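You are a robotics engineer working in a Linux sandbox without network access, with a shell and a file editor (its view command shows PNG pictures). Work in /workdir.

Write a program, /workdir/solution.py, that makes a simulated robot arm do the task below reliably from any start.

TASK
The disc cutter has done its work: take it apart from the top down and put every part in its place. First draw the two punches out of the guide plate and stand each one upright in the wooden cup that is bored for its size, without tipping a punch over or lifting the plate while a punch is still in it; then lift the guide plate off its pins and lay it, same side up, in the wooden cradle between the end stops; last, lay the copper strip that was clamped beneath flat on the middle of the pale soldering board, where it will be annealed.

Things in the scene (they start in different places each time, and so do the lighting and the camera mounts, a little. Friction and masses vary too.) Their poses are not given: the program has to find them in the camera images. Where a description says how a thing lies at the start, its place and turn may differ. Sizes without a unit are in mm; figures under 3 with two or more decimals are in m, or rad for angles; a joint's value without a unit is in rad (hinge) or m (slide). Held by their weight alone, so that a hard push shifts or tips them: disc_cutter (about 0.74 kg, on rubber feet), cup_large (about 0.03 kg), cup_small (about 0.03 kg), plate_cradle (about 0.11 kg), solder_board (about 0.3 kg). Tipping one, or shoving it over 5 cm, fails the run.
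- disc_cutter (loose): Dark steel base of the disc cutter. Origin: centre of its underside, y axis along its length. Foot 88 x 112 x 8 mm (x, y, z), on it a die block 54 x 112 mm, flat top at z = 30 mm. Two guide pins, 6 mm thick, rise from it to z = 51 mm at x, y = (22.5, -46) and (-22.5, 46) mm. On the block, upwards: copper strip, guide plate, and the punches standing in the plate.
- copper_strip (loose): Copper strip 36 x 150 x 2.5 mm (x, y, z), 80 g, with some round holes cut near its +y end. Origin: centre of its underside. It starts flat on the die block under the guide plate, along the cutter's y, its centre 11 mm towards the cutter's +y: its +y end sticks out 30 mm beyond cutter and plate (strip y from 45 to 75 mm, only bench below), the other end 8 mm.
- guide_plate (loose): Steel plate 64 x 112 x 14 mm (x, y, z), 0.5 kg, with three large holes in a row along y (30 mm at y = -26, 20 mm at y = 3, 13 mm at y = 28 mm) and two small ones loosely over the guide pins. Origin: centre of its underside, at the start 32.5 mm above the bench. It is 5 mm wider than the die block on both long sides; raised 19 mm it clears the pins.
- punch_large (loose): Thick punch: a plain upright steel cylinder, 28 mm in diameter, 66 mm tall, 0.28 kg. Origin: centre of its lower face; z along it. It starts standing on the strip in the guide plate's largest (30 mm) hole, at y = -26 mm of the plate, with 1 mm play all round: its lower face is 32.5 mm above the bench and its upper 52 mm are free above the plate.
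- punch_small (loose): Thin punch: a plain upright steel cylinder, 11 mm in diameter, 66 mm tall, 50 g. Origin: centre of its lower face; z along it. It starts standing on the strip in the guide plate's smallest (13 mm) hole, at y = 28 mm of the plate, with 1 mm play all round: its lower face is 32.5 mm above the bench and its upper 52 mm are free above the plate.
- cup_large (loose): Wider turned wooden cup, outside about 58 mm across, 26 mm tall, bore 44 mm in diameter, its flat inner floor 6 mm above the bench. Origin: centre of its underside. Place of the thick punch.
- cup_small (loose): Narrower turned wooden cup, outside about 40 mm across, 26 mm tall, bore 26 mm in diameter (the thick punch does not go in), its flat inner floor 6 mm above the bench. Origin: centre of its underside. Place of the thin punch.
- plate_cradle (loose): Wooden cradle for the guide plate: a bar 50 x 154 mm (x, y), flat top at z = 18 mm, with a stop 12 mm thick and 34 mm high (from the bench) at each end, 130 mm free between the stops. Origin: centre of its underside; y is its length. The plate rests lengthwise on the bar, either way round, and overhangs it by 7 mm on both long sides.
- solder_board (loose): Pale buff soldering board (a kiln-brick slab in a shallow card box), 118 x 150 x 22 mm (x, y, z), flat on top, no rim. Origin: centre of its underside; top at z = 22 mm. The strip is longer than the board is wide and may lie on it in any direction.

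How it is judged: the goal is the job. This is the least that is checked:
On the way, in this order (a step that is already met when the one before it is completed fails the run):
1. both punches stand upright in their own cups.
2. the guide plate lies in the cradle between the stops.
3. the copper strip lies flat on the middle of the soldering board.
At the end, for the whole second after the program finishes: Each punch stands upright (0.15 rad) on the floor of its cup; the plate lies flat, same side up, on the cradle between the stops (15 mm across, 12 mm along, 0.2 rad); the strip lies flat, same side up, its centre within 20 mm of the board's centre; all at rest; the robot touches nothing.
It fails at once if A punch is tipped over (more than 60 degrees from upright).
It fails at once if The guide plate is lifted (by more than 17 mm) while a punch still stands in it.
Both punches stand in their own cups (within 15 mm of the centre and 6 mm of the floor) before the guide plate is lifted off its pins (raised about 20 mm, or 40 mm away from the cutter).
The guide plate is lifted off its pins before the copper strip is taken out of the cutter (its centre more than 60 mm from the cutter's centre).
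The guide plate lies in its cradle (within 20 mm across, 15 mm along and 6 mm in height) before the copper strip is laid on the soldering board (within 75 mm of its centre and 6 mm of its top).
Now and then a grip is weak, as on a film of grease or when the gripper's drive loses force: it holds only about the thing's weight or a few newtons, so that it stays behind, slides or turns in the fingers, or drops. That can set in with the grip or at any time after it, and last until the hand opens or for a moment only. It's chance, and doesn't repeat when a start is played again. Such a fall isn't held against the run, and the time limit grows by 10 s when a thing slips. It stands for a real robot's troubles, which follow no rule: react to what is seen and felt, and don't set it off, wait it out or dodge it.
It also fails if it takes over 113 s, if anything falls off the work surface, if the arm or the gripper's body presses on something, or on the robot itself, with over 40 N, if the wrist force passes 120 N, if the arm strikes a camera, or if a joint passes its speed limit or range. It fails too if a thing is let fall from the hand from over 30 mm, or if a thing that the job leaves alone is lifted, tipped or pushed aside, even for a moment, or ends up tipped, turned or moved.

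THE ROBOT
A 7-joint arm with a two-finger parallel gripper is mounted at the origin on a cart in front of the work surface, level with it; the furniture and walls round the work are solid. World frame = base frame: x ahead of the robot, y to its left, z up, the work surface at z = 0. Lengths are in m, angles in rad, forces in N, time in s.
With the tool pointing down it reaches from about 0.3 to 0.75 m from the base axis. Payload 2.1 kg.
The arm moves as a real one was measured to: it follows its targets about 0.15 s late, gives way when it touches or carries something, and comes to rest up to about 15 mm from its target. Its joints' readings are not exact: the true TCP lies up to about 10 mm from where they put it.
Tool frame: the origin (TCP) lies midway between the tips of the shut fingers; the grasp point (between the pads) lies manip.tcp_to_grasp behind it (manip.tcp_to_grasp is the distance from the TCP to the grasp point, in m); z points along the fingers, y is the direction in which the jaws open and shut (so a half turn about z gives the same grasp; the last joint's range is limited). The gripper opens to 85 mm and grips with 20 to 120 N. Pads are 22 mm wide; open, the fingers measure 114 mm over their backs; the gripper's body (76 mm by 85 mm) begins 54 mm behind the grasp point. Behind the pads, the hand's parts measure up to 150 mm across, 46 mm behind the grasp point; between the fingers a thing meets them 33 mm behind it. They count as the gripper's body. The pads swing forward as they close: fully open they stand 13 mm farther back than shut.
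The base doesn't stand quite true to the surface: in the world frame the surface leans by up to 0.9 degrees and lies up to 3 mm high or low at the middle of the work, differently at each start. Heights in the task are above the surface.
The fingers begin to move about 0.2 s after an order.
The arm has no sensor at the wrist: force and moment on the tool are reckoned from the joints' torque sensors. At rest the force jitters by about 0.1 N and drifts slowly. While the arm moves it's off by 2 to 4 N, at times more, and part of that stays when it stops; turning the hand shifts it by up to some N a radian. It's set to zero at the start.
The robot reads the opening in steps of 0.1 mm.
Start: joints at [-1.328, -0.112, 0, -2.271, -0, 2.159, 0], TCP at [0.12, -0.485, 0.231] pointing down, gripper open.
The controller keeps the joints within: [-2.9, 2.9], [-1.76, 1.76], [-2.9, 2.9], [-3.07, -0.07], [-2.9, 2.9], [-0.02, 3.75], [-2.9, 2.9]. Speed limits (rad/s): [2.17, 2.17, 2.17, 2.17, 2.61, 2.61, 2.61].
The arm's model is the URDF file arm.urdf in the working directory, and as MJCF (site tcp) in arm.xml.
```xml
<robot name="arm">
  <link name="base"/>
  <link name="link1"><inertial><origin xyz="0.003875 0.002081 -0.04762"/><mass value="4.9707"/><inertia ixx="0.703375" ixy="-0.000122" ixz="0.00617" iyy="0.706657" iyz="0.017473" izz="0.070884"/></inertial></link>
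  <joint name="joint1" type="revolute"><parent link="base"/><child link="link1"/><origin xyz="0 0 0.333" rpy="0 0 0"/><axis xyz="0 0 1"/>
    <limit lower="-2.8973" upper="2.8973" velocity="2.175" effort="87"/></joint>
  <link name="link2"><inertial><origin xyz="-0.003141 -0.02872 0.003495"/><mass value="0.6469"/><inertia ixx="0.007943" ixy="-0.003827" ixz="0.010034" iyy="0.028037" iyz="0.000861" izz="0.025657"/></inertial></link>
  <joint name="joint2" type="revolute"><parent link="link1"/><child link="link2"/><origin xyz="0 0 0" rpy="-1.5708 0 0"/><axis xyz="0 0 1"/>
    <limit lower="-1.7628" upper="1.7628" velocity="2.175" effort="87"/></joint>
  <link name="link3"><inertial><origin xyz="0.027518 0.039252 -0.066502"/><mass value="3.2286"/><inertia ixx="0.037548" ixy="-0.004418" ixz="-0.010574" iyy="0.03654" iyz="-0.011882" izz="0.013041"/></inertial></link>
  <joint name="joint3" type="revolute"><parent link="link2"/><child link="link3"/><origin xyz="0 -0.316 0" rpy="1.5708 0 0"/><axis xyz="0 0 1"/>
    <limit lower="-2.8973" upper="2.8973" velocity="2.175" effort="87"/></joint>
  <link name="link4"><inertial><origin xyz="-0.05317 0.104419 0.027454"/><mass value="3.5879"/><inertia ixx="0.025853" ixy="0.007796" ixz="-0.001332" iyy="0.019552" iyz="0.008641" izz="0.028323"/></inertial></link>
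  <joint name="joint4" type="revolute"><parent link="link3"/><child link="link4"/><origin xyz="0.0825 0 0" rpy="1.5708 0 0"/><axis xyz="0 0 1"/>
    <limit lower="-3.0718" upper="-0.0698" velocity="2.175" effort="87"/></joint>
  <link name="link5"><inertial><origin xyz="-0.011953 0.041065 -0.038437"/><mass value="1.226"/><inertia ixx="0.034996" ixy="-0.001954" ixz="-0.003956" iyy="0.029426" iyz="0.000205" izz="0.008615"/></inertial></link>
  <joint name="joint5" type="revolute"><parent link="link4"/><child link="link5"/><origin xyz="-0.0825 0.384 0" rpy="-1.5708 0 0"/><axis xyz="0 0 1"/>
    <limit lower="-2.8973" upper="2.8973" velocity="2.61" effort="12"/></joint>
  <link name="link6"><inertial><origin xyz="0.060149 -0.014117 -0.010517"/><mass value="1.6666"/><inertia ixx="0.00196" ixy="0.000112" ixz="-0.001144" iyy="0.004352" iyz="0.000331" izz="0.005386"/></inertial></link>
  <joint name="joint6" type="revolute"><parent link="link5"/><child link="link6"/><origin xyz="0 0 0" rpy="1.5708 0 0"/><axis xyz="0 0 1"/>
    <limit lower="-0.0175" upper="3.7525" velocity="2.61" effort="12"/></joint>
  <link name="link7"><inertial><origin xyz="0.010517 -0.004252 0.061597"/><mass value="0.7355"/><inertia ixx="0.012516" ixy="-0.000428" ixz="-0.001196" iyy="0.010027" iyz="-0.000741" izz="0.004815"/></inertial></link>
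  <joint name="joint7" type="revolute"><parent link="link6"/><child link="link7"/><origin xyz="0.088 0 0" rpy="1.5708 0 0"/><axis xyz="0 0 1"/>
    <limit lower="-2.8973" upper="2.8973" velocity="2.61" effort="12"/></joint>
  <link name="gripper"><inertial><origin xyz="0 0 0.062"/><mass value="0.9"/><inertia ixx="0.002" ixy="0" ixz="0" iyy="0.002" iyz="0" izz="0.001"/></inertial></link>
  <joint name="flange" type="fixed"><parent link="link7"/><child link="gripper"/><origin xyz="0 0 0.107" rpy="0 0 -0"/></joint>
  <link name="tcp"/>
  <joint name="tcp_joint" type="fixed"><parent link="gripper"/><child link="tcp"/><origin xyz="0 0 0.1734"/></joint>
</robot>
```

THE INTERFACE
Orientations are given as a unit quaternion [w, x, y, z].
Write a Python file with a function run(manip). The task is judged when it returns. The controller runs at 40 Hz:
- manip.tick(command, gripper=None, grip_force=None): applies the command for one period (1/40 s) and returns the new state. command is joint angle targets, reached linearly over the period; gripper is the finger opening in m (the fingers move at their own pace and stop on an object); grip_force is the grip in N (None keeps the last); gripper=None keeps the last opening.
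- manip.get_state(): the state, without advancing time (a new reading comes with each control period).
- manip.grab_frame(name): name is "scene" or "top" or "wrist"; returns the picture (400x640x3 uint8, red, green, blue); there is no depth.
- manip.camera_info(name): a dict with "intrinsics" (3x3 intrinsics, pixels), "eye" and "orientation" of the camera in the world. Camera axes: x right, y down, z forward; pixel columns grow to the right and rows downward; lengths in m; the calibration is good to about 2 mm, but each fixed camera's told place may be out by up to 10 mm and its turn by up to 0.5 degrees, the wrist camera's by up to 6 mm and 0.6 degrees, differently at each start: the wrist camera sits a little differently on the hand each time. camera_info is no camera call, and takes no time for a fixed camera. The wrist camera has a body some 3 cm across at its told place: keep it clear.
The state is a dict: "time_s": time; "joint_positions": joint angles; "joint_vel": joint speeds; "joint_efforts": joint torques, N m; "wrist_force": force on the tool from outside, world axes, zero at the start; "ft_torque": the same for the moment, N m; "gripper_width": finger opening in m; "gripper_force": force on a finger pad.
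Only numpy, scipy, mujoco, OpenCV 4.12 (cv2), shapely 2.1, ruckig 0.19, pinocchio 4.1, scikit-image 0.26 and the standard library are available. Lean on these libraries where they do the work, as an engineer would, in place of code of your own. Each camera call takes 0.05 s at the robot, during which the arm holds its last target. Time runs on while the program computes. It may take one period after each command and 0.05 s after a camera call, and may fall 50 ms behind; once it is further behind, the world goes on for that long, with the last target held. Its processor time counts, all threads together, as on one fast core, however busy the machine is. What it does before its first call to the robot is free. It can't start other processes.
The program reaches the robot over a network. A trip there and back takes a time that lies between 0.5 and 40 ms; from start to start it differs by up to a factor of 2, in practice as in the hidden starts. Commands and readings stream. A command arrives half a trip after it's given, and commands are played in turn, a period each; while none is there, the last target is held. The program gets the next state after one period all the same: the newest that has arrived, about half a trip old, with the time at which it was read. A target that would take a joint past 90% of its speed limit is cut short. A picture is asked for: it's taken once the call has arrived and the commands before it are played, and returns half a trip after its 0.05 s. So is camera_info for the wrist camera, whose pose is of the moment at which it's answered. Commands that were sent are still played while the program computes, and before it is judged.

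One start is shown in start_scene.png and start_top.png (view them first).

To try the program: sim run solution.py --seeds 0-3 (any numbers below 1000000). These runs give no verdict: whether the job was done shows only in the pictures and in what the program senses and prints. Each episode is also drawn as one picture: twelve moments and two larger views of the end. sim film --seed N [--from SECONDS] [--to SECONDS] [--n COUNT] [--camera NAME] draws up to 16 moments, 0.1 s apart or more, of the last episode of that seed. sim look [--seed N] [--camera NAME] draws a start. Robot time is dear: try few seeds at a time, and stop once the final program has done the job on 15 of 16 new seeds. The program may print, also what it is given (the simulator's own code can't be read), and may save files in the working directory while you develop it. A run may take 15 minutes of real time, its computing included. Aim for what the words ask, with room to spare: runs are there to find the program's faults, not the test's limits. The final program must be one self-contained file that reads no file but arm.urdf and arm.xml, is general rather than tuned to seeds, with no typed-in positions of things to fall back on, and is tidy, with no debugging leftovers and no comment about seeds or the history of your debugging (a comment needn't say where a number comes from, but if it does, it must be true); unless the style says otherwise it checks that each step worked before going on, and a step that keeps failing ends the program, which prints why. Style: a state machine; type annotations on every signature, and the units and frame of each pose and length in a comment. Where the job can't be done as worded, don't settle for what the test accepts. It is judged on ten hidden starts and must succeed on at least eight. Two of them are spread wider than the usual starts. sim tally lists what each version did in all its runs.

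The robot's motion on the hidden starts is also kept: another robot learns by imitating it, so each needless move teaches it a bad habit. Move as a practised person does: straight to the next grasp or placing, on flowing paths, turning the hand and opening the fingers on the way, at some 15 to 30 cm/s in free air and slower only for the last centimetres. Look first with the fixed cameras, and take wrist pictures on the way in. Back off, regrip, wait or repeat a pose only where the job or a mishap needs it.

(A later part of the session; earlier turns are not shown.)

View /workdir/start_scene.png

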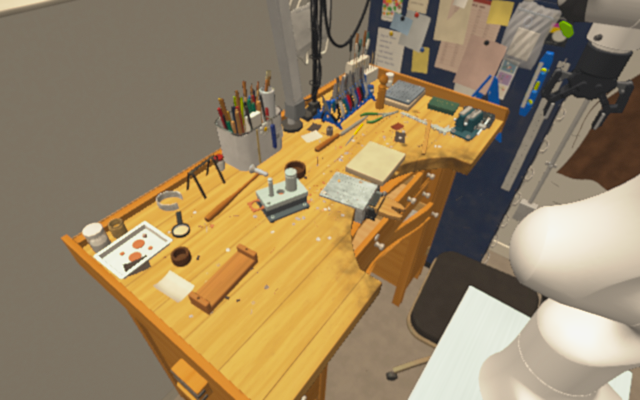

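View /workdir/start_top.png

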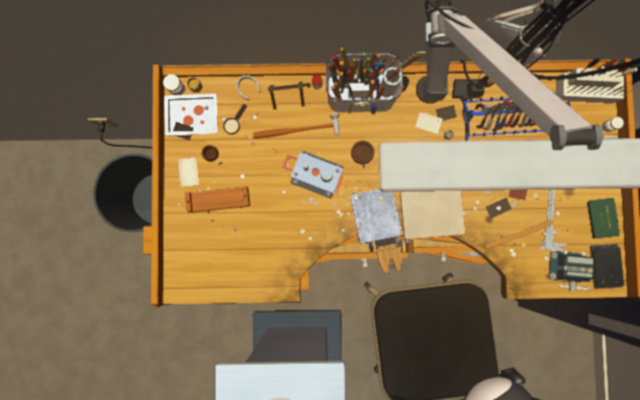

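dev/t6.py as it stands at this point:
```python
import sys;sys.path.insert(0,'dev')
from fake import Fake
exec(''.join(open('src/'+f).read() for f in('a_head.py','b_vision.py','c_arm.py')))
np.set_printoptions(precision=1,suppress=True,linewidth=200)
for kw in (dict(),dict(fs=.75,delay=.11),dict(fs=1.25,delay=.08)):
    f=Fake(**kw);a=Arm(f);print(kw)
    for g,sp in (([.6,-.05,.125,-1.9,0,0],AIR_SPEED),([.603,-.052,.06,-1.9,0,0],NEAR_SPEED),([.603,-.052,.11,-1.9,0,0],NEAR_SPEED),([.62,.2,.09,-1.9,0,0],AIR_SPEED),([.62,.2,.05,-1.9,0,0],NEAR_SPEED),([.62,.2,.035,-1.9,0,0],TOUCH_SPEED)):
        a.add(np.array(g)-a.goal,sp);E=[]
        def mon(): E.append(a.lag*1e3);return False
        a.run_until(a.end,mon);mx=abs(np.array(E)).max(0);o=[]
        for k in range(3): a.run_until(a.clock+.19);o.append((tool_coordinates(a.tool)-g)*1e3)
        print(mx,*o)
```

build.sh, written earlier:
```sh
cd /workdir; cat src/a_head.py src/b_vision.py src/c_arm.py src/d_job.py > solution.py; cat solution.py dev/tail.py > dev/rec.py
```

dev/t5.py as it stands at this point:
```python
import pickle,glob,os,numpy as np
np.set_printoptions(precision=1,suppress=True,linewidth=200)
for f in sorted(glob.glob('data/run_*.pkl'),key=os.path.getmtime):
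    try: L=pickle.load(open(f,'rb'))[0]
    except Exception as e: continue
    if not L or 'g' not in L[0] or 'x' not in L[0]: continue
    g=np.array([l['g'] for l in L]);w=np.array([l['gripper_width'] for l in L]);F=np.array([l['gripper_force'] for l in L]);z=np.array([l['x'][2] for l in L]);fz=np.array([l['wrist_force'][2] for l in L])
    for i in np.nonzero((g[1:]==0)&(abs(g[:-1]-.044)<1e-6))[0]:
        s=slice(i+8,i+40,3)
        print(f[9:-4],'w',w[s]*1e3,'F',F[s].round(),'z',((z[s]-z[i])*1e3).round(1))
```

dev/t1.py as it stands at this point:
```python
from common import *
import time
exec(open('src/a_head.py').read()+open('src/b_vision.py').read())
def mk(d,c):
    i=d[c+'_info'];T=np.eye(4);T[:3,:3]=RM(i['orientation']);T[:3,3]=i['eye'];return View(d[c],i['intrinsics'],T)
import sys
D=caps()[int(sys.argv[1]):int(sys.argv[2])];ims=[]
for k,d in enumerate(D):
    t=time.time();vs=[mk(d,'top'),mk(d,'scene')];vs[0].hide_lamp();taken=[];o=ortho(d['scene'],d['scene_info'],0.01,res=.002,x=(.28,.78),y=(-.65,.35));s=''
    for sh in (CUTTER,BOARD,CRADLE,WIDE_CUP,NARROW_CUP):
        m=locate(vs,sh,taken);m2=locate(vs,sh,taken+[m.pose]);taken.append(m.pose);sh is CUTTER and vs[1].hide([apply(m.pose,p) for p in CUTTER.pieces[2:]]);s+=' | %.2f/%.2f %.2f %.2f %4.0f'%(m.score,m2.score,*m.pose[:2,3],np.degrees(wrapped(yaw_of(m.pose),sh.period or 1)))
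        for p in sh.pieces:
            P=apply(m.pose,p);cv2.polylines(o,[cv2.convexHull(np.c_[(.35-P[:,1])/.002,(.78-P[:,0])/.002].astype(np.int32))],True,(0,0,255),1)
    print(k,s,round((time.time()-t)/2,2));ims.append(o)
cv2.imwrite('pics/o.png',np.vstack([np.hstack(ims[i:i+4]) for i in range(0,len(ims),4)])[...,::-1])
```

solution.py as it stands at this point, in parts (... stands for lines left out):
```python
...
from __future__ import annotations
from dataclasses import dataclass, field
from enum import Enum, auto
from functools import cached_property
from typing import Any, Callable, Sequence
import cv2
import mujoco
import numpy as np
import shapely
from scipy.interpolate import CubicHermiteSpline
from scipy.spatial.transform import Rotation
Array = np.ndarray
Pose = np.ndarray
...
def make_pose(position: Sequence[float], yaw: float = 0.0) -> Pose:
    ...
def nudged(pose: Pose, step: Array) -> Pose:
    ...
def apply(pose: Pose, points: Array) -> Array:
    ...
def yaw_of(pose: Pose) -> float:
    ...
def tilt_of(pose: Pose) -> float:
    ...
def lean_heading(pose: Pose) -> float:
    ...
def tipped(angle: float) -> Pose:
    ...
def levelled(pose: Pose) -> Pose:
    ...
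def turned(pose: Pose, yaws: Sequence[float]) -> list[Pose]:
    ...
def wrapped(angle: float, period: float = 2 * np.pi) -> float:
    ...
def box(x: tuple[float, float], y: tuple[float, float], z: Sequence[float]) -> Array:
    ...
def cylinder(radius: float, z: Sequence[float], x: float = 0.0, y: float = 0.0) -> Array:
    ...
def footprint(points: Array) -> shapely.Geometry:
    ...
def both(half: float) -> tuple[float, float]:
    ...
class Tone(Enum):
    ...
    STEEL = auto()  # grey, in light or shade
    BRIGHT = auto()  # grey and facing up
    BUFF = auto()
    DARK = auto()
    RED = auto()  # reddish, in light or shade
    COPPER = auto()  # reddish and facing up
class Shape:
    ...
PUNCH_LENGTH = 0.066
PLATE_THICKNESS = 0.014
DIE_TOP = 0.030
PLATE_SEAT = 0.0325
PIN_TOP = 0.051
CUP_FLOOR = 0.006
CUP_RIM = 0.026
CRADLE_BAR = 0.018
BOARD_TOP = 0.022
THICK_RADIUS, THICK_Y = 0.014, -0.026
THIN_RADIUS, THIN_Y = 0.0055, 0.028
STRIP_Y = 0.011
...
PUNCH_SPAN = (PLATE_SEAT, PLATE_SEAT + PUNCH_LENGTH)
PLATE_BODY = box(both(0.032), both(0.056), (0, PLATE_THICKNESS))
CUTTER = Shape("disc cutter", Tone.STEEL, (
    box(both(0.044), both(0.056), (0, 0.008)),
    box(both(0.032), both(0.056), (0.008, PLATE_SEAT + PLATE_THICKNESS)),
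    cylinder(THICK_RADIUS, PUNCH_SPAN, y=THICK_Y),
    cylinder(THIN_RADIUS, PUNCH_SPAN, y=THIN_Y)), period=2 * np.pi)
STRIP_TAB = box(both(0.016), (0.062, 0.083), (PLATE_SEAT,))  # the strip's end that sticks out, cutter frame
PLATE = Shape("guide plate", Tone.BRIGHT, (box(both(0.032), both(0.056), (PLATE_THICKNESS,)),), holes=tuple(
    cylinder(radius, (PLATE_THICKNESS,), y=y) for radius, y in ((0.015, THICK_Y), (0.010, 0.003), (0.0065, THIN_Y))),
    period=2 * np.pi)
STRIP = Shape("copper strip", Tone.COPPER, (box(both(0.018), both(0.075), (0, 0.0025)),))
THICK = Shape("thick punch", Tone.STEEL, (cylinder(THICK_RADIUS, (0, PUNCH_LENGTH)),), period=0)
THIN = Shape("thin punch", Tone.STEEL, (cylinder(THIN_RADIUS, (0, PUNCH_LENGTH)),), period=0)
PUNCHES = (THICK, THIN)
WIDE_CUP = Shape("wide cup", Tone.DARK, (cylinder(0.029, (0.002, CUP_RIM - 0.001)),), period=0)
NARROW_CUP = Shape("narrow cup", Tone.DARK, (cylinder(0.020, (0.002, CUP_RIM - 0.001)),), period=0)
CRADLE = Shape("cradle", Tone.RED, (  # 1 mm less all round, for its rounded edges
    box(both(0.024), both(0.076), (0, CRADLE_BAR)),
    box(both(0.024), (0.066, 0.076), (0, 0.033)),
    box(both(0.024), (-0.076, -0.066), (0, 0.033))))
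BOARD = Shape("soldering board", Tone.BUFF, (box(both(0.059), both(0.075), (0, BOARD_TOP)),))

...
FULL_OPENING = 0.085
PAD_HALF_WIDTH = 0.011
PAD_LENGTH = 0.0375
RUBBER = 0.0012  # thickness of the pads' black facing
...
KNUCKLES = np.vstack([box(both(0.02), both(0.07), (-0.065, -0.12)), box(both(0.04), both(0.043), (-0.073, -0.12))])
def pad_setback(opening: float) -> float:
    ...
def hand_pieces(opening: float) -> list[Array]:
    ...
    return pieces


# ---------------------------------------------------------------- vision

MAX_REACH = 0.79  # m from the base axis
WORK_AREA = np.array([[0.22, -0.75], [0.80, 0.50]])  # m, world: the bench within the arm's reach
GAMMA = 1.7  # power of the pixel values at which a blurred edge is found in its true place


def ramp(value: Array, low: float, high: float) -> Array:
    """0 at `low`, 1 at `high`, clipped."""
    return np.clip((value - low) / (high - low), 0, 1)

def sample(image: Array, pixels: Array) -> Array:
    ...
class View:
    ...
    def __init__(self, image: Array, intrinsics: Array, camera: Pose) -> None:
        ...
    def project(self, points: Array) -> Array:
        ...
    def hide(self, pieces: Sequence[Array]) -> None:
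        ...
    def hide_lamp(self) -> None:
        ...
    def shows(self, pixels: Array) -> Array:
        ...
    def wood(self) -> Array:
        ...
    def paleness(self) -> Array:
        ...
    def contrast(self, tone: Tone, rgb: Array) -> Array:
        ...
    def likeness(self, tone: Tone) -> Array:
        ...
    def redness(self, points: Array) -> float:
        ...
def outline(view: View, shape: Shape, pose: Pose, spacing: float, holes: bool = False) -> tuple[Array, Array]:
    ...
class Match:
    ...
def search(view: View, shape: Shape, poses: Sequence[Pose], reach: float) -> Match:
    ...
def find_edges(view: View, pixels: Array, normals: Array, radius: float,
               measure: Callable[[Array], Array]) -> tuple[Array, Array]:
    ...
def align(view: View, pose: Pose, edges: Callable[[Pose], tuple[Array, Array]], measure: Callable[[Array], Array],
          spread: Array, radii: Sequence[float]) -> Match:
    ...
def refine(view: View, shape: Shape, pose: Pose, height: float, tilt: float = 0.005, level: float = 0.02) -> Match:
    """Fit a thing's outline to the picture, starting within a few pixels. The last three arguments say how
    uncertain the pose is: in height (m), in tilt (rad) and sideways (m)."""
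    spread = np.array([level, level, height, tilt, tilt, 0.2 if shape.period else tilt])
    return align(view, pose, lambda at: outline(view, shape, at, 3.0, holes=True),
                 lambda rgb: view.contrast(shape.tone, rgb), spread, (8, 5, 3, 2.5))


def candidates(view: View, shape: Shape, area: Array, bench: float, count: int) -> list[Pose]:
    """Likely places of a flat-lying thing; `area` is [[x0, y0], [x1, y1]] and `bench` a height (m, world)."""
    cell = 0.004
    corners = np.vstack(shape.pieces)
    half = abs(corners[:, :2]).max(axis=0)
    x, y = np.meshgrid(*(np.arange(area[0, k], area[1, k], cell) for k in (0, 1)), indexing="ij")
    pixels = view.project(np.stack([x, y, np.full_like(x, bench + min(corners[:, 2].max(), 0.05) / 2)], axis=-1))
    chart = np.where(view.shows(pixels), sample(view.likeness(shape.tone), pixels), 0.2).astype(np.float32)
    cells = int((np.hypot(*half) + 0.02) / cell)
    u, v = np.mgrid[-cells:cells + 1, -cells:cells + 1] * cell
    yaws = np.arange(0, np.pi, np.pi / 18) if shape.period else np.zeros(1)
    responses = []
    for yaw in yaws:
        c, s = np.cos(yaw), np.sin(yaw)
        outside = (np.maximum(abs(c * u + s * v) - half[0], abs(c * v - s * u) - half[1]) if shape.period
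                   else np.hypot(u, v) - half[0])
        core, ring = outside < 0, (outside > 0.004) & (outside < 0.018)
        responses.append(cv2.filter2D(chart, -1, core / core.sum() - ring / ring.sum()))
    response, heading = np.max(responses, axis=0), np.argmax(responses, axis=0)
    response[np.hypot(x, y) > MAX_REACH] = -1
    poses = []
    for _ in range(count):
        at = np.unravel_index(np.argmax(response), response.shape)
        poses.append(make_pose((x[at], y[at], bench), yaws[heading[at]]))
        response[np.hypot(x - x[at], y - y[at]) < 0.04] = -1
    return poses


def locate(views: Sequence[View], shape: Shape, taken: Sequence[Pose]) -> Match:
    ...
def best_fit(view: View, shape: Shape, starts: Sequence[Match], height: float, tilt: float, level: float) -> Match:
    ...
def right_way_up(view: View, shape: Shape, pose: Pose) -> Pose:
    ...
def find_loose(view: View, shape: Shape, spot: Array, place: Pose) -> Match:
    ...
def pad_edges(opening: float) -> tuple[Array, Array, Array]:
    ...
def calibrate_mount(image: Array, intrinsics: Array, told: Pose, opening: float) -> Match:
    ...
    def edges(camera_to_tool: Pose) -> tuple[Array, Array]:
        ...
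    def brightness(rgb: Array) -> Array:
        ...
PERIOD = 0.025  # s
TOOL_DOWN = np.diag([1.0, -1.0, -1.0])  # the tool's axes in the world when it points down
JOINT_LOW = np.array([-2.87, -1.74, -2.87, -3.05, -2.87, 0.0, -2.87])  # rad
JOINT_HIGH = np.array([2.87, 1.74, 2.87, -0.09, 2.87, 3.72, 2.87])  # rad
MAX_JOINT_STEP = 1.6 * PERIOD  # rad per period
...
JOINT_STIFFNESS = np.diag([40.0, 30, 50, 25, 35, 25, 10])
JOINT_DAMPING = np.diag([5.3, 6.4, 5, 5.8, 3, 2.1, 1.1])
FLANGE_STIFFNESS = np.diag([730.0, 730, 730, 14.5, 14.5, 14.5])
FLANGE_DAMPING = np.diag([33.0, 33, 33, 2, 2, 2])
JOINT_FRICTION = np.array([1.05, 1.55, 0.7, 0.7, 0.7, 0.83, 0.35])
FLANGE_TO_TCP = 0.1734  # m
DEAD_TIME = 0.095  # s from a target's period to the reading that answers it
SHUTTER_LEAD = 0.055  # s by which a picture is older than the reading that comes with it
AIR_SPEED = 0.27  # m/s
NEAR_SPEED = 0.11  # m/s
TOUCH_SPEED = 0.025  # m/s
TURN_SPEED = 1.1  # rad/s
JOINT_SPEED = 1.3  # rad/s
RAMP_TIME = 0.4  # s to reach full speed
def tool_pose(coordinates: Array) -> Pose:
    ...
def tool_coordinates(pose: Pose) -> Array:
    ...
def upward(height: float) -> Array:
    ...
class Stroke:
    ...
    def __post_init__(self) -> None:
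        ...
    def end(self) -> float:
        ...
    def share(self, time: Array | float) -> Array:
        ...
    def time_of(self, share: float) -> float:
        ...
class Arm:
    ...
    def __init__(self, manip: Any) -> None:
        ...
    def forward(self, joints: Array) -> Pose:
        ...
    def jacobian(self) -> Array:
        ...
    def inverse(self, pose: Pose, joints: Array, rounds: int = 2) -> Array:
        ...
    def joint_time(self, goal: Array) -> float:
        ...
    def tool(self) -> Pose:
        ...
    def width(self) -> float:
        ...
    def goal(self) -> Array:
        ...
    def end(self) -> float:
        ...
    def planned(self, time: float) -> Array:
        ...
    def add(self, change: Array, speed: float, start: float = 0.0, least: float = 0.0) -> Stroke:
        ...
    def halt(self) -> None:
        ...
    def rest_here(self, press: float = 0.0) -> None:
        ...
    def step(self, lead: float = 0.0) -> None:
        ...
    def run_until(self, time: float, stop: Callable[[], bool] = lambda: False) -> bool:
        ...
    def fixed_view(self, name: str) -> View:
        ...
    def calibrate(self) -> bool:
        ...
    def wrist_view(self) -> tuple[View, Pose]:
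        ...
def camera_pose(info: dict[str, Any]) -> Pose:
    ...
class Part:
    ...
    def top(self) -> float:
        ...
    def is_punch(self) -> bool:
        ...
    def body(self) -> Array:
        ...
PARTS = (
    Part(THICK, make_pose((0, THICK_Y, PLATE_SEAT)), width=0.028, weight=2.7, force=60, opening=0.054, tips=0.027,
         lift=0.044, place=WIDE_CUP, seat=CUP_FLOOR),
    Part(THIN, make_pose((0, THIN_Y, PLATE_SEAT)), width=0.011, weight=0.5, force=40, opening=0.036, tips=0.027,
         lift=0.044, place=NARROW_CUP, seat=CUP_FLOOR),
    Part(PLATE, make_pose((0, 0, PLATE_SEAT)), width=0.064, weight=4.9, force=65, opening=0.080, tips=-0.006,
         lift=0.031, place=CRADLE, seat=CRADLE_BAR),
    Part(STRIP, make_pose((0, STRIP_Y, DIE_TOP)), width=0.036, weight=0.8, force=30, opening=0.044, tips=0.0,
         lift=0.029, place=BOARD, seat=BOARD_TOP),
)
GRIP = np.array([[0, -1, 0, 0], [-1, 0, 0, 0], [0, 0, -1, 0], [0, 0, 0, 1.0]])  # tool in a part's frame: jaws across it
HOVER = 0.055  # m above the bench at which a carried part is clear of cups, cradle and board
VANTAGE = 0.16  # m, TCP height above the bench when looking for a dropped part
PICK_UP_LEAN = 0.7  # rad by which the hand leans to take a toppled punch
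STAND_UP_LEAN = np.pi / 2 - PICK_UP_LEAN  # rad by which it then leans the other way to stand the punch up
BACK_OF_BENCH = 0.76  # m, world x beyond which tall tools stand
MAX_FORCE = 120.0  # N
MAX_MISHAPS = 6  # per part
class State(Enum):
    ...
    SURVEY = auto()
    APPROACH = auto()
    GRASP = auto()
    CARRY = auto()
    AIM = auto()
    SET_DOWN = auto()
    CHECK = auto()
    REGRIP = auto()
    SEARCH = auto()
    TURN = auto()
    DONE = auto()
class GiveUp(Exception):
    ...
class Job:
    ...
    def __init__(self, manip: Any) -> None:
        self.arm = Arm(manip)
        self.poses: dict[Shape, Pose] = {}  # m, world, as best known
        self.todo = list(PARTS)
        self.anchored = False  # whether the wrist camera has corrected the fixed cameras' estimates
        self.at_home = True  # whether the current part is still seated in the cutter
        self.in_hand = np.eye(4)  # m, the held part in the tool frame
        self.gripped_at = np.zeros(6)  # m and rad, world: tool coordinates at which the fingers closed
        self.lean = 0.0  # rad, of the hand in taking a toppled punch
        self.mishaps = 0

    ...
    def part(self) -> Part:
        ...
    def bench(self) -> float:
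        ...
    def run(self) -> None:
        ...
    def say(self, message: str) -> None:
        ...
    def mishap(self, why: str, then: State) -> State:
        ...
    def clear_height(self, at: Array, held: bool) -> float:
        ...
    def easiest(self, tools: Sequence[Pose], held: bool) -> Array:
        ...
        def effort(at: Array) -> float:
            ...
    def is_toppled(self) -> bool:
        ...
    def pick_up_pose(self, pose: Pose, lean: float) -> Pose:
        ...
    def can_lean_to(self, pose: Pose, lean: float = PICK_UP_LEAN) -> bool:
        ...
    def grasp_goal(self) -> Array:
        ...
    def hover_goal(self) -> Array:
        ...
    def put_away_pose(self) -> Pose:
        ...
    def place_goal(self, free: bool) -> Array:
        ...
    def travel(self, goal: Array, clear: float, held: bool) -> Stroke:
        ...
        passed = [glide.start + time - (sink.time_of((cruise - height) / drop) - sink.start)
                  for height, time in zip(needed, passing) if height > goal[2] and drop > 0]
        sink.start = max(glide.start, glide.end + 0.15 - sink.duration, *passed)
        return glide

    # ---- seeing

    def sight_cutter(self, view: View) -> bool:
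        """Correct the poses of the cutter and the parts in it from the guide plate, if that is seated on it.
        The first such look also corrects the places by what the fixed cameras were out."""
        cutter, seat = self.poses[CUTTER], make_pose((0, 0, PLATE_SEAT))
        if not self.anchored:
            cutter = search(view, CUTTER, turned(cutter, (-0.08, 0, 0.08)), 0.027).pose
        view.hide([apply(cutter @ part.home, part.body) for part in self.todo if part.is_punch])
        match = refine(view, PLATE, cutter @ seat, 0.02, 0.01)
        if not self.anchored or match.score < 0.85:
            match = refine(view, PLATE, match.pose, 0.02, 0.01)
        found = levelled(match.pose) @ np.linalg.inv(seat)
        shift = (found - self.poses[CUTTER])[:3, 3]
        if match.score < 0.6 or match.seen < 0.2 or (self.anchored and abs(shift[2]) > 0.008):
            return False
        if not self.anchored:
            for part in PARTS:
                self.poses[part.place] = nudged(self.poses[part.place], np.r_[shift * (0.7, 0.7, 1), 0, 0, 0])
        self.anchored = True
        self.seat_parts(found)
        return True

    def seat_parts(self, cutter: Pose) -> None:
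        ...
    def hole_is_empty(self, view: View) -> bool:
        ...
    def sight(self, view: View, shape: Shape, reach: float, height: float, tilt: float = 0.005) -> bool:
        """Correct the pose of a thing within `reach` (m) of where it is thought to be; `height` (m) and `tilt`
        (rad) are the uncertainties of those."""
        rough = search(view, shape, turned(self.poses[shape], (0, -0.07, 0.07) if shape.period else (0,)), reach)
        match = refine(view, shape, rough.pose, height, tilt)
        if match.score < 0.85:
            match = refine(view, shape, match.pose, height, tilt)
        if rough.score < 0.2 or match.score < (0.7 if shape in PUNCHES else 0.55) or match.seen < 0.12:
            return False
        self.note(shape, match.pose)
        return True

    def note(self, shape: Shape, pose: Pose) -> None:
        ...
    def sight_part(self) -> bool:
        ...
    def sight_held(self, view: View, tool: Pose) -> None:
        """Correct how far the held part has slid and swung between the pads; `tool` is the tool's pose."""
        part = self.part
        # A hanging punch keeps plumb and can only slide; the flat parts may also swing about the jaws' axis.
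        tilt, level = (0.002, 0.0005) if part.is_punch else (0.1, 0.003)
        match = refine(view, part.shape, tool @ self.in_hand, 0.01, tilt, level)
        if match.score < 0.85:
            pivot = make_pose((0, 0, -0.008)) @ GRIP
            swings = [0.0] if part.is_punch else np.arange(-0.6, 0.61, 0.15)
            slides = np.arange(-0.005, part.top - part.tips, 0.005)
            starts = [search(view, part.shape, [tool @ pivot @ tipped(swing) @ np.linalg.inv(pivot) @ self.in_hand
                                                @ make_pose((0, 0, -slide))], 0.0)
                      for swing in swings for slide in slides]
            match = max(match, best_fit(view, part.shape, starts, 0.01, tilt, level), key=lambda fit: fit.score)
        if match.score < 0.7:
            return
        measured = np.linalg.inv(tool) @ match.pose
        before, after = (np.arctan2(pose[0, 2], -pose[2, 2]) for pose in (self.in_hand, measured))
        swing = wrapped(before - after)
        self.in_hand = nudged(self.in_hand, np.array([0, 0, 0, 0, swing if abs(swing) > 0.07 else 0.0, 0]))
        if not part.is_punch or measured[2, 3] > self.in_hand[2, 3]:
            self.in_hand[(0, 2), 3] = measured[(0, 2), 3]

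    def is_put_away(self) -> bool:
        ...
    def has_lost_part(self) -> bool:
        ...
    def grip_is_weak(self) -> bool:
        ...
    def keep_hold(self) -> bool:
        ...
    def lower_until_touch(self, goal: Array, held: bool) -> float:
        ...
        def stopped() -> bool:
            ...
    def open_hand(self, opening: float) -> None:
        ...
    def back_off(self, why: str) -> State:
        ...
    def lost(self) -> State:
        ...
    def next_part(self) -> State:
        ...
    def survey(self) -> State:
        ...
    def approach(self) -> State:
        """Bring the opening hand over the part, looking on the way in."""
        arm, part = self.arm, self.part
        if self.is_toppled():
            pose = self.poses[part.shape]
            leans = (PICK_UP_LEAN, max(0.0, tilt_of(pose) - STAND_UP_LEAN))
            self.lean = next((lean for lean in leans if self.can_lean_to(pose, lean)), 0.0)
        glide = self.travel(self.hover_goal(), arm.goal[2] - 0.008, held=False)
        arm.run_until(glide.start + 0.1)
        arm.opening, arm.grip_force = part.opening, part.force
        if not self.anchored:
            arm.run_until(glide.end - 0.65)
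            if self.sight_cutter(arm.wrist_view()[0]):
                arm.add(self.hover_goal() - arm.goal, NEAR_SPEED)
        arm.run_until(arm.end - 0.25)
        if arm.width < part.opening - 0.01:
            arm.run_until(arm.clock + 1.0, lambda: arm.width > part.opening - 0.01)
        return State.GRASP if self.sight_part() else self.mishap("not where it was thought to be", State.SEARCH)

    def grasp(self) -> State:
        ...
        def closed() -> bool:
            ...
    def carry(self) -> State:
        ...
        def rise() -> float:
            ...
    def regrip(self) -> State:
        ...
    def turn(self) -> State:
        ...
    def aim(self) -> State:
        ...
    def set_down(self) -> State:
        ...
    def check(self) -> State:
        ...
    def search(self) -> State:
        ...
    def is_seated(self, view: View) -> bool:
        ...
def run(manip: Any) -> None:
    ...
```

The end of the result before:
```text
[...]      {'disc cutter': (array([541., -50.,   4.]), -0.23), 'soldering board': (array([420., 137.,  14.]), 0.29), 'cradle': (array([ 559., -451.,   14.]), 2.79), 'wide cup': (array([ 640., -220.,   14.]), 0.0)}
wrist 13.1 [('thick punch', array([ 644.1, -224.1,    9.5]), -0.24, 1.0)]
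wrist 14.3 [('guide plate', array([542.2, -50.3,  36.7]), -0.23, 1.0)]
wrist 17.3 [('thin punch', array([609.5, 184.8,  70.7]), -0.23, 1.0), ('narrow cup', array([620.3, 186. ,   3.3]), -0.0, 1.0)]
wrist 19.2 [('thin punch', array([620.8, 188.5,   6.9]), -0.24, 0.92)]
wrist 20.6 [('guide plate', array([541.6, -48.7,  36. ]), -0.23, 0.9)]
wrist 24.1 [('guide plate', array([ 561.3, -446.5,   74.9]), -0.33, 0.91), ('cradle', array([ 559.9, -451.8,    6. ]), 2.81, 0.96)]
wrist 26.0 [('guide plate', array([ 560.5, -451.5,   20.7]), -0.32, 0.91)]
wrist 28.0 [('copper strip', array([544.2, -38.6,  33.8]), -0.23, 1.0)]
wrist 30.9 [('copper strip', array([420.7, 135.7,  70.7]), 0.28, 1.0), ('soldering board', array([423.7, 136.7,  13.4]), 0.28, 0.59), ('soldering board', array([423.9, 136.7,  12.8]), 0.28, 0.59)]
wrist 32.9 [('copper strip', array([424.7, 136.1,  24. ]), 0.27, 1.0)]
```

```bash
cd /workdir && cat > dev/t6.py <<'E'
import pickle,glob,os
exec(open('solution.py').read())
np.set_printoptions(precision=1,suppress=True,linewidth=200)
seen=set()
for f in sorted(glob.glob('data/run_*.pkl'),key=os.path.getmtime)[::-1]:
    try: L,Pc=pickle.load(open(f,'rb'))
    except Exception: continue
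    if len(Pc)<6 or 'poses' not in Pc[3] or 'disc cutter' not in Pc[3]['poses']: continue
    sv=Pc[3]['poses']['disc cutter'];key=tuple((sv[:2,3]*200).round())
    if key in seen: continue
    seen.add(key)
    fits=[[x for x in p['fits'] if x[0]=='guide plate'] for p in Pc[3:]]
    good=[x[-1][1] for x,p in zip(fits[1:],Pc[4:]) if x and x[-1][2]>.85 and np.linalg.norm((x[-1][1]-sv)[:2,3])<.04]
    if not good or not fits[0]: continue
    ref=good[0];seat=make_pose((0,0,PLATE_SEAT))
    p=Pc[3];out=[]
    for h in (0.02,0.0003,0.0001):
        v=View(p['im'],p['K'],p['C']);v.hidden=p['hidden'].copy()
        m=refine(v,PLATE,make_pose(np.r_[fits[0][-1][1][:2,3],PLATE_SEAT],yaw_of(ref)),h,.01);m=refine(v,PLATE,m.pose,h,.01)
        out.append('%s %.2f'%((m.pose-ref)[:3,3]*1e3,m.score))
    print(f[9:-4],'survey',(sv@seat-ref)[:3,3]*1e3,'early',(fits[0][-1][1]-ref)[:3,3]*1e3,'seen %.2f'%m.seen,out[1:],'later',(good[-1]-ref)[:3,3]*1e3)
E
python dev/t6.py; python dev/show.py 27796781 30 34
```

View /workdir/pics/o.png

```text
27796781 survey [ 0.7  7.2 -3.4] early [-7.7  2.1 10.4] seen 0.29 ['[-5.   1.7 -3.4] 0.75', '[-5.   1.7 -3.4] 0.75'] later [1.9 2.4 0.2]
27618205 survey [ 0.2 -2.3 -4. ] early [-4.3  0.5  1.1] seen 0.32 ['[-2.8  0.3 -3.8] 1.00', '[-2.8  0.3 -4. ] 1.00'] later [0.7 0.8 0. ]
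27615361 survey [-1.6 13.5 -2.9] early [-3.1  1.  -1.7] seen 0.63 ['[-2.7  1.1 -2.4] 1.00', '[-2.6  1.2 -2.8] 1.00'] later [ 1.2  2.2 -0.4]
27468806 survey [-8.1 11.6 -3.2] early [-3.6  1.4 -1.4] seen 0.42 ['[-2.9  1.1 -3. ] 1.00', '[-2.8  1.1 -3.2] 1.00'] later [ 1.1  2.  -0.1]
27466432 survey [ 3.  10.9 -5.4] early [-3.8 -0.3 -0.6] seen 0.43 ['[-2.  -0.4 -5.1] 0.94', '[-2.  -0.4 -5.3] 0.94'] later [0.8 1.1 0.1]
27221129 survey [-7.1 10.9 -6.5] early [-3.2  1.1 -2. ] seen 0.48 ['[-1.2  0.5 -6.1] 0.95', '[-1.1  0.5 -6.4] 0.95'] later [ 1.   3.2 -0.6]
27020380 survey [-6.2 11.  -2.1] early [-3.3 -0.7  0.6] seen 0.29 ['[-2.7 -0.9 -2. ] 0.97', '[-2.7 -0.9 -2.1] 0.97'] later [ 0.3  0.7 -0. ]
27018835 survey [ 3.9  9.3 -3.4] early [-2.2  1.4 -1.4] seen 0.41 ['[-1.5  1.2 -3.2] 1.00', '[-1.4  1.2 -3.4] 1.00'] later [ 0.5  0.6 -0.3]
26773066 survey [-1.6 21.7 -4.8] early [-3.1  1.  -1.6] seen 0.61 ['[-1.4  1.7 -4.7] 0.87', '[-1.4  1.8 -4.8] 0.87'] later [2.1 1.5 0.7]
26726430 survey [-6.  11.3 -6.9] early [-3.   1.5 -2.8] seen 0.33 ['[-1.8  1.3 -6.7] 0.89', '[-1.8  1.3 -6.8] 0.89'] later [ 1.9  3.4 -1.1]
26267558 survey [-2.3 11.3 -4.6] early [-4.3  0.3  0.4] seen 0.34 ['[-3.   0.  -4.4] 0.84', '[-3.   0.  -4.6] 0.84'] later [0.5 0.8 0.3]
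26264543 survey [-11.4   7.2  -0.2] early [-3.8  0.8  0.9] seen 0.37 ['[-3.4  0.7 -0.2] 0.96', '[-3.4  0.7 -0.2] 0.96'] later [0.9 0.8 0.2]
26262230 survey [ 1.7 11.6 -2.2] early [-3.3  0.6 -0.9] seen 0.50 ['[-2.7  0.6 -2.1] 0.95', '[-2.6  0.6 -2.2] 0.95'] later [ 1.1  1.5 -0.2]
26248212 survey [ 0.3 11.4 -5.4] early [-3.4  0.4 -2.4] seen 0.48 ['[-2.4  0.1 -5.1] 0.98', '[-2.3  0.  -5.4] 0.98'] later [0. 0. 0.]
26222138 survey [ 0.2  0.8 -2.4] early [-3.9  0.4 -0.3] seen 0.47 ['[-2.8  0.4 -2.2] 1.00', '[-2.7  0.4 -2.4] 1.00'] later [0.2 0.6 0.5]
26219156 survey [ 2.3  9.  -4.5] early [-3.2  0.7 -2.2] seen 0.44 ['[-2.4  0.5 -4.2] 1.00', '[-2.3  0.5 -4.5] 1.00'] later [ 1.4  2.6 -0.6]
26218027 survey [ 3.8  6.7 -6.3] early [-3.9 -0.3 -1.6] seen 0.41 ['[-2.5 -0.5 -6.1] 0.89', '[-2.5 -0.5 -6.3] 0.84'] later [ 1.6  1.7 -0.4]
26216884 survey [-5.1  8.9 -6.1] early [-4.1  0.1 -1.3] seen 0.42 ['[-2.7  0.  -5.9] 0.80', '[-2.8 -0.  -6.1] 0.78'] later [0.7 0.9 0.2]
26023214 survey [-0.2 15.  -6.6] early [-2.4  1.7 -2.3] seen 0.42 ['[-1.   1.4 -6.3] 0.92', '[-1.   1.4 -6.5] 0.92'] later [ 0.   1.  -1.7]
26020581 survey [-7.3 16.7 -5.2] early [-2.4  1.3 -3.9] seen 0.61 ['[-1.9  1.5 -4.9] 1.00', '[-1.8  1.6 -5.1] 1.00'] later [ 0.5  2.4 -0.4]
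26009608 survey [ 1.   5.8 -3.8] early [-2.5  1.6 -2.8] seen 0.48 ['[-2.1  1.7 -3.7] 1.00', '[-2.   1.7 -3.8] 1.00'] later [1.9 1.4 0.1]
25871046 survey [-1.3  5.3 -8.2] early [-1.4  0.7 -1.9] seen 0.58 ['[-0.1 -0.6 -7.7] 0.92', '[-0.1 -0.7 -8.2] 0.87'] later [ 1.9  0.3 -1. ]
```

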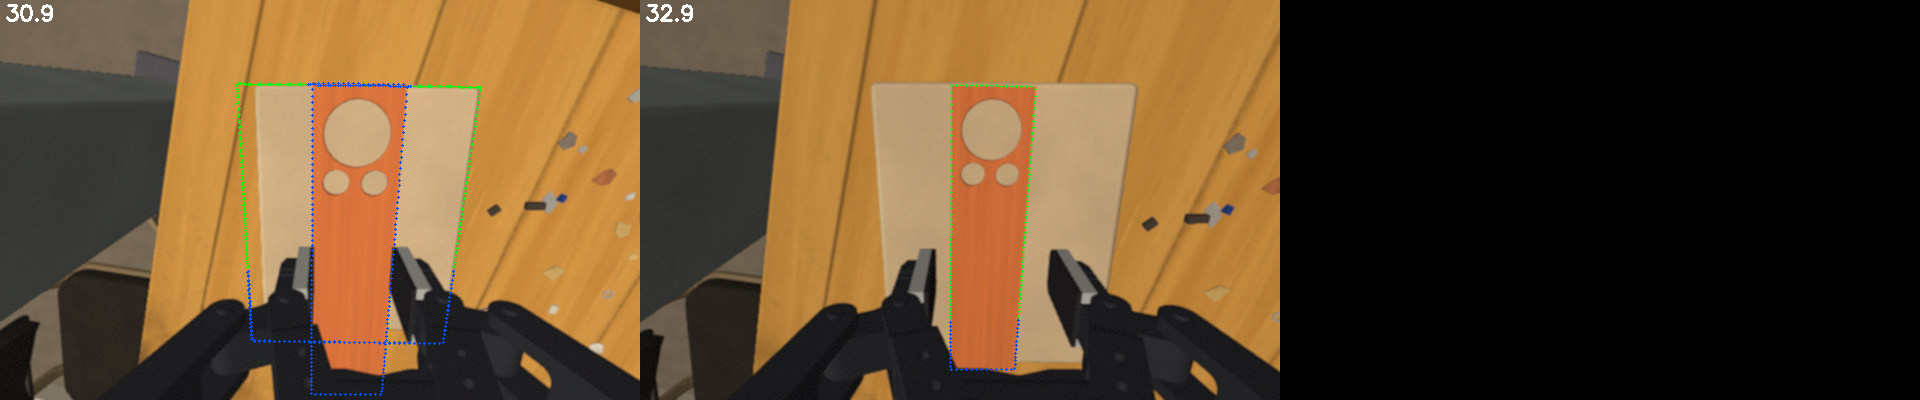

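```bash
cd /workdir && cp solution.py dev/v16.py && python - <<'E'
def sub(f,pairs):
    s=open(f).read()
    for a,b in pairs:
        assert s.count(a)==1,(f,a)
        s=s.replace(a,b)
    open(f,'w').write(s)
sub('src/b_vision.py',[
("def candidates(",'''def fit_near(view: View, shape: Shape, pose: Pose, reach: float, height: float, tilt: float) -> Match:
    """Fit a thing that is within `reach` (m) of `pose` (world); the uncertainties are as for `refine`.
    A poor fit is tried again from lower and from higher up."""
    best = Match(pose, 0.0, 0.0)
    for rise in min(2 * height, 0.009) * np.array([0, -1, 1]):
        start = make_pose((0, 0, rise)) @ pose
        rough = search(view, shape, turned(start, (0, -0.07, 0.07) if shape.period else (0,)), reach)
        match = refine(view, shape, rough.pose, height, tilt)
        if match.score < GOOD_FIT:
            match = refine(view, shape, match.pose, height, tilt)
        if rough.score >= 0.2 and match.score > best.score + 0.05:
            best = match
        if best.score >= GOOD_FIT:
            break
    return best


def candidates('''),
("GAMMA = 1.7","GOOD_FIT = 0.85  # share of an outline that lies on edges in the picture\nGAMMA = 1.7"),
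])
sub('src/d_job.py',[
("# whether the wrist camera has corrected the fixed cameras' estimates","# whether a close wrist picture has corrected the fixed cameras' estimates"),
('''    def sight_cutter(self, view: View) -> bool:
        """Correct the poses of the cutter and the parts in it from the guide plate, if that is seated on it.
        The first such look also corrects the places by what the fixed cameras were out."""''',
'''    def sight_cutter(self, view: View, close: bool = True) -> bool:
        """Correct the poses of the cutter and the parts in it from the guide plate, if that is seated on it.
        Up to the first `close` look, the places are also corrected by what the fixed cameras were out."""'''),
('''        match = refine(view, PLATE, cutter @ seat, 0.02, 0.01)
        if not self.anchored or match.score < 0.85:
            match = refine(view, PLATE, match.pose, 0.02, 0.01)
''','''        match = fit_near(view, PLATE, cutter @ seat, 0.009, 0.02, 0.01)
'''),
("        self.anchored = True\n","        self.anchored = close\n"),
('''        rough = search(view, shape, turned(self.poses[shape], (0, -0.07, 0.07) if shape.period else (0,)), reach)
        match = refine(view, shape, rough.pose, height, tilt)
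        if match.score < 0.85:
            match = refine(view, shape, match.pose, height, tilt)
        if rough.score < 0.2 or match.score <''','''        match = fit_near(view, shape, self.poses[shape], reach, height, tilt)
        if match.score <'''),
("        if match.score < 0.85:\n            pivot","        if match.score < GOOD_FIT:\n            pivot"),
("self.sight_cutter(arm.wrist_view()[0]):","self.sight_cutter(arm.wrist_view()[0], close=False):"),
])
E
sh dev/build.sh; grep -n "0\.85" solution.py
cat > dev/t7.py <<'E'
import pickle,glob,os,time
exec(open('solution.py').read())
np.set_printoptions(precision=1,suppress=True,linewidth=200)
SH={s.name:s for s in list(globals().values()) if isinstance(s,Shape)}
seen=set();rng=np.random.default_rng(0);res={}
def mk(p):
    v=View(p['im'],p['K'],p['C']);v.hidden=p['hidden'].copy();return v
def job(cut,todo,anch):
    j=Job.__new__(Job);j.poses={p.place:np.eye(4) for p in PARTS};j.todo=todo;j.anchored=anch;j.seat_parts(cut);return j
seat=make_pose((0,0,PLATE_SEAT))
for f in sorted(glob.glob('data/run_*.pkl'),key=os.path.getmtime)[::-1]:
    try: L,Pc=pickle.load(open(f,'rb'))
    except Exception: continue
    if len(Pc)<6 or 'poses' not in Pc[3] or 'disc cutter' not in Pc[3]['poses']: continue
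    sv=Pc[3]['poses']['disc cutter'];key=tuple((sv[:2,3]*200).round())
    if key in seen: continue
    seen.add(key)
    def rec(k,ok,err,t,i): 
        res.setdefault(k,[]).append((ok,*abs(err*1e3),t*1e3))
        if not ok or abs(err).max()>.004: print(f[9:-4],i,k,ok,err*1e3)
    if Pc[3]['fits']:
        j=job(sv,list(PARTS),False);t=time.time();ok=j.sight_cutter(mk(Pc[3]),False);rec('early',ok,(j.poses[PLATE]-Pc[3]['fits'][-1][1])[:3,3],time.time()-t,3)
    todo=list(PARTS)
    for i,p in enumerate(Pc[4:],4):
        if not p['fits']: continue
        n,ref,sc=p['fits'][-1]
        if n=='wide cup': todo=list(PARTS[1:])
        if n=='narrow cup': todo=list(PARTS[2:])
        if f.endswith('27796781.pkl') and (i==4 or n=='soldering board'):
            ref=make_pose((.5405,-.0505,.036),-.23) if i==4 else make_pose((.422,.137,.002),.28);sc=1
        if sc<.85 or len(p['fits'])>5: continue
        for dz in (0,-.011,.011):
            d=np.r_[rng.uniform(-.006,.006,2),dz,0,0,rng.uniform(-.03,.03)]
            if n=='guide plate' and np.linalg.norm((ref-sv)[:2,3])<.04:
                if i>4: d[2]*=.4
                j=job(levelled(nudged(ref,d))@np.linalg.inv(seat),todo,i>4);t=time.time();ok=j.sight_cutter(mk(p));rec(('hover' if i==4 else 'later',dz),ok,(j.poses[PLATE]-ref)[:3,3],time.time()-t,i)
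            elif n in('wide cup','narrow cup','cradle','soldering board'):
                j=job(sv,todo,True);j.poses[SH[n]]=levelled(nudged(ref,d));t=time.time();ok=j.sight(mk(p),SH[n],.024,.004);rec((n,dz),ok,(j.poses[SH[n]]-ref)[:3,3],time.time()-t,i)
for k,v in res.items(): v=np.array(v);print(k,len(v),'ok',v[:,0].sum(),'mean',v[:,1:].mean(0),'max',v[:,1:].max(0))
E
python dev/t7.py
```

```text
197:GOOD_FIT = 0.85  # share of an outline that lies on edges in the picture
279:                fit = ramp(self.paleness, 0.4, 0.85)
27796781 18 ('soldering board', 0) True [ 7.2  1.5 -2. ]
27796781 18 ('soldering board', -0.011) True [ 7.2  1.5 -2. ]
27796781 18 ('soldering board', 0.011) True [ 7.2  1.5 -1.9]
27615361 5 ('wide cup', 0.011) True [-0.6  1.1  4.9]
27221129 5 ('wide cup', 0.011) True [-0.2  2.5  8. ]
26267558 8 ('narrow cup', -0.011) True [-0.  -1.5 -5.1]
26267558 8 ('narrow cup', 0.011) True [0.1 2.3 7.8]
26262230 5 ('wide cup', 0.011) True [-0.5  1.   4.5]
26222138 8 ('narrow cup', -0.011) True [ 0.7 -1.3 -4.7]
26218027 5 ('wide cup', 0.011) True [-0.3  1.1  4.6]
26023214 8 ('narrow cup', -0.011) True [-0.2 -2.2 -7.3]
26023214 8 ('narrow cup', 0.011) True [0.2 3.2 8.9]
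26020581 5 ('wide cup', 0.011) True [-1.   1.8  6.8]
26020581 8 ('narrow cup', 0.011) True [-1.   1.2  4.8]
26009608 5 ('wide cup', 0.011) True [-0.5  2.   6.6]
25871046 11 ('cradle', 0) True [-0.5  1.3  5.5]
25871046 11 ('cradle', -0.011) True [-0.2  1.3  4. ]
25871046 11 ('cradle', 0.011) True [-0.7  1.4  6.7]
early 22 ok 22.0 mean [ 0.1  0.   0.2 25.3] max [ 0.3  0.2  0.6 41.9]
('hover', 0) 22 ok 22.0 mean [ 0.   0.1  0.5 23.1] max [ 0.1  0.5  3.1 55.9]
('hover', -0.011) 22 ok 22.0 mean [ 0.   0.1  0.5 22.2] max [ 0.1  0.5  3.1 39.6]
('hover', 0.011) 22 ok 22.0 mean [ 0.   0.1  0.5 22.7] max [ 0.1  0.5  3.1 48. ]
('later', 0) 41 ok 41.0 mean [ 0.1  0.2  0.4 13.1] max [ 0.7  3.   3.2 29.5]
('later', -0.011) 41 ok 41.0 mean [ 0.   0.1  0.3 13.1] max [ 0.5  1.5  3.2 29.6]
('later', 0.011) 41 ok 41.0 mean [ 0.1  0.2  0.4 13.2] max [ 0.7  2.9  3.2 28.6]
('wide cup', 0) 19 ok 19.0 mean [0.1 0.2 0.6 9.8] max [ 0.3  1.1  3.5 13.9]
('wide cup', -0.011) 19 ok 19.0 mean [0.2 0.4 1.8 9.8] max [ 0.5  0.9  3.6 14.2]
('wide cup', 0.011) 19 ok 19.0 mean [ 0.2  0.8  3.  11.1] max [ 1.   2.5  8.  20.9]
('narrow cup', 0) 20 ok 20.0 mean [ 0.   0.2  0.5 10.2] max [ 0.2  0.7  2.  16.1]
('narrow cup', -0.011) 20 ok 20.0 mean [ 0.2  0.8  2.4 11.1] max [ 0.7  2.2  7.3 18.5]
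('narrow cup', 0.011) 20 ok 20.0 mean [ 0.2  0.9  2.8 11.6] max [ 1.   3.2  8.9 16.7]
('cradle', 0) 17 ok 17.0 mean [ 0.1  0.1  0.5 19.9] max [ 0.5  1.3  5.5 44.7]
('cradle', -0.011) 17 ok 17.0 mean [ 0.1  0.1  1.  19. ] max [ 0.3  1.3  4.  48.5]
('cradle', 0.011) 17 ok 17.0 mean [ 0.1  0.1  1.2 19.1] max [ 0.7  1.4  6.7 52.6]
('soldering board', 0) 15 ok 15.0 mean [ 0.5  0.1  0.1 16.7] max [ 7.2  1.5  2.  44.7]
('soldering board', -0.011) 15 ok 15.0 mean [ 0.5  0.1  0.2 25. ] max [ 7.2  1.5  2.  56.2]
('soldering board', 0.011) 15 ok 15.0 mean [ 0.5  0.1  0.2 24.3] max [ 7.2  1.5  1.9 40.3]
```

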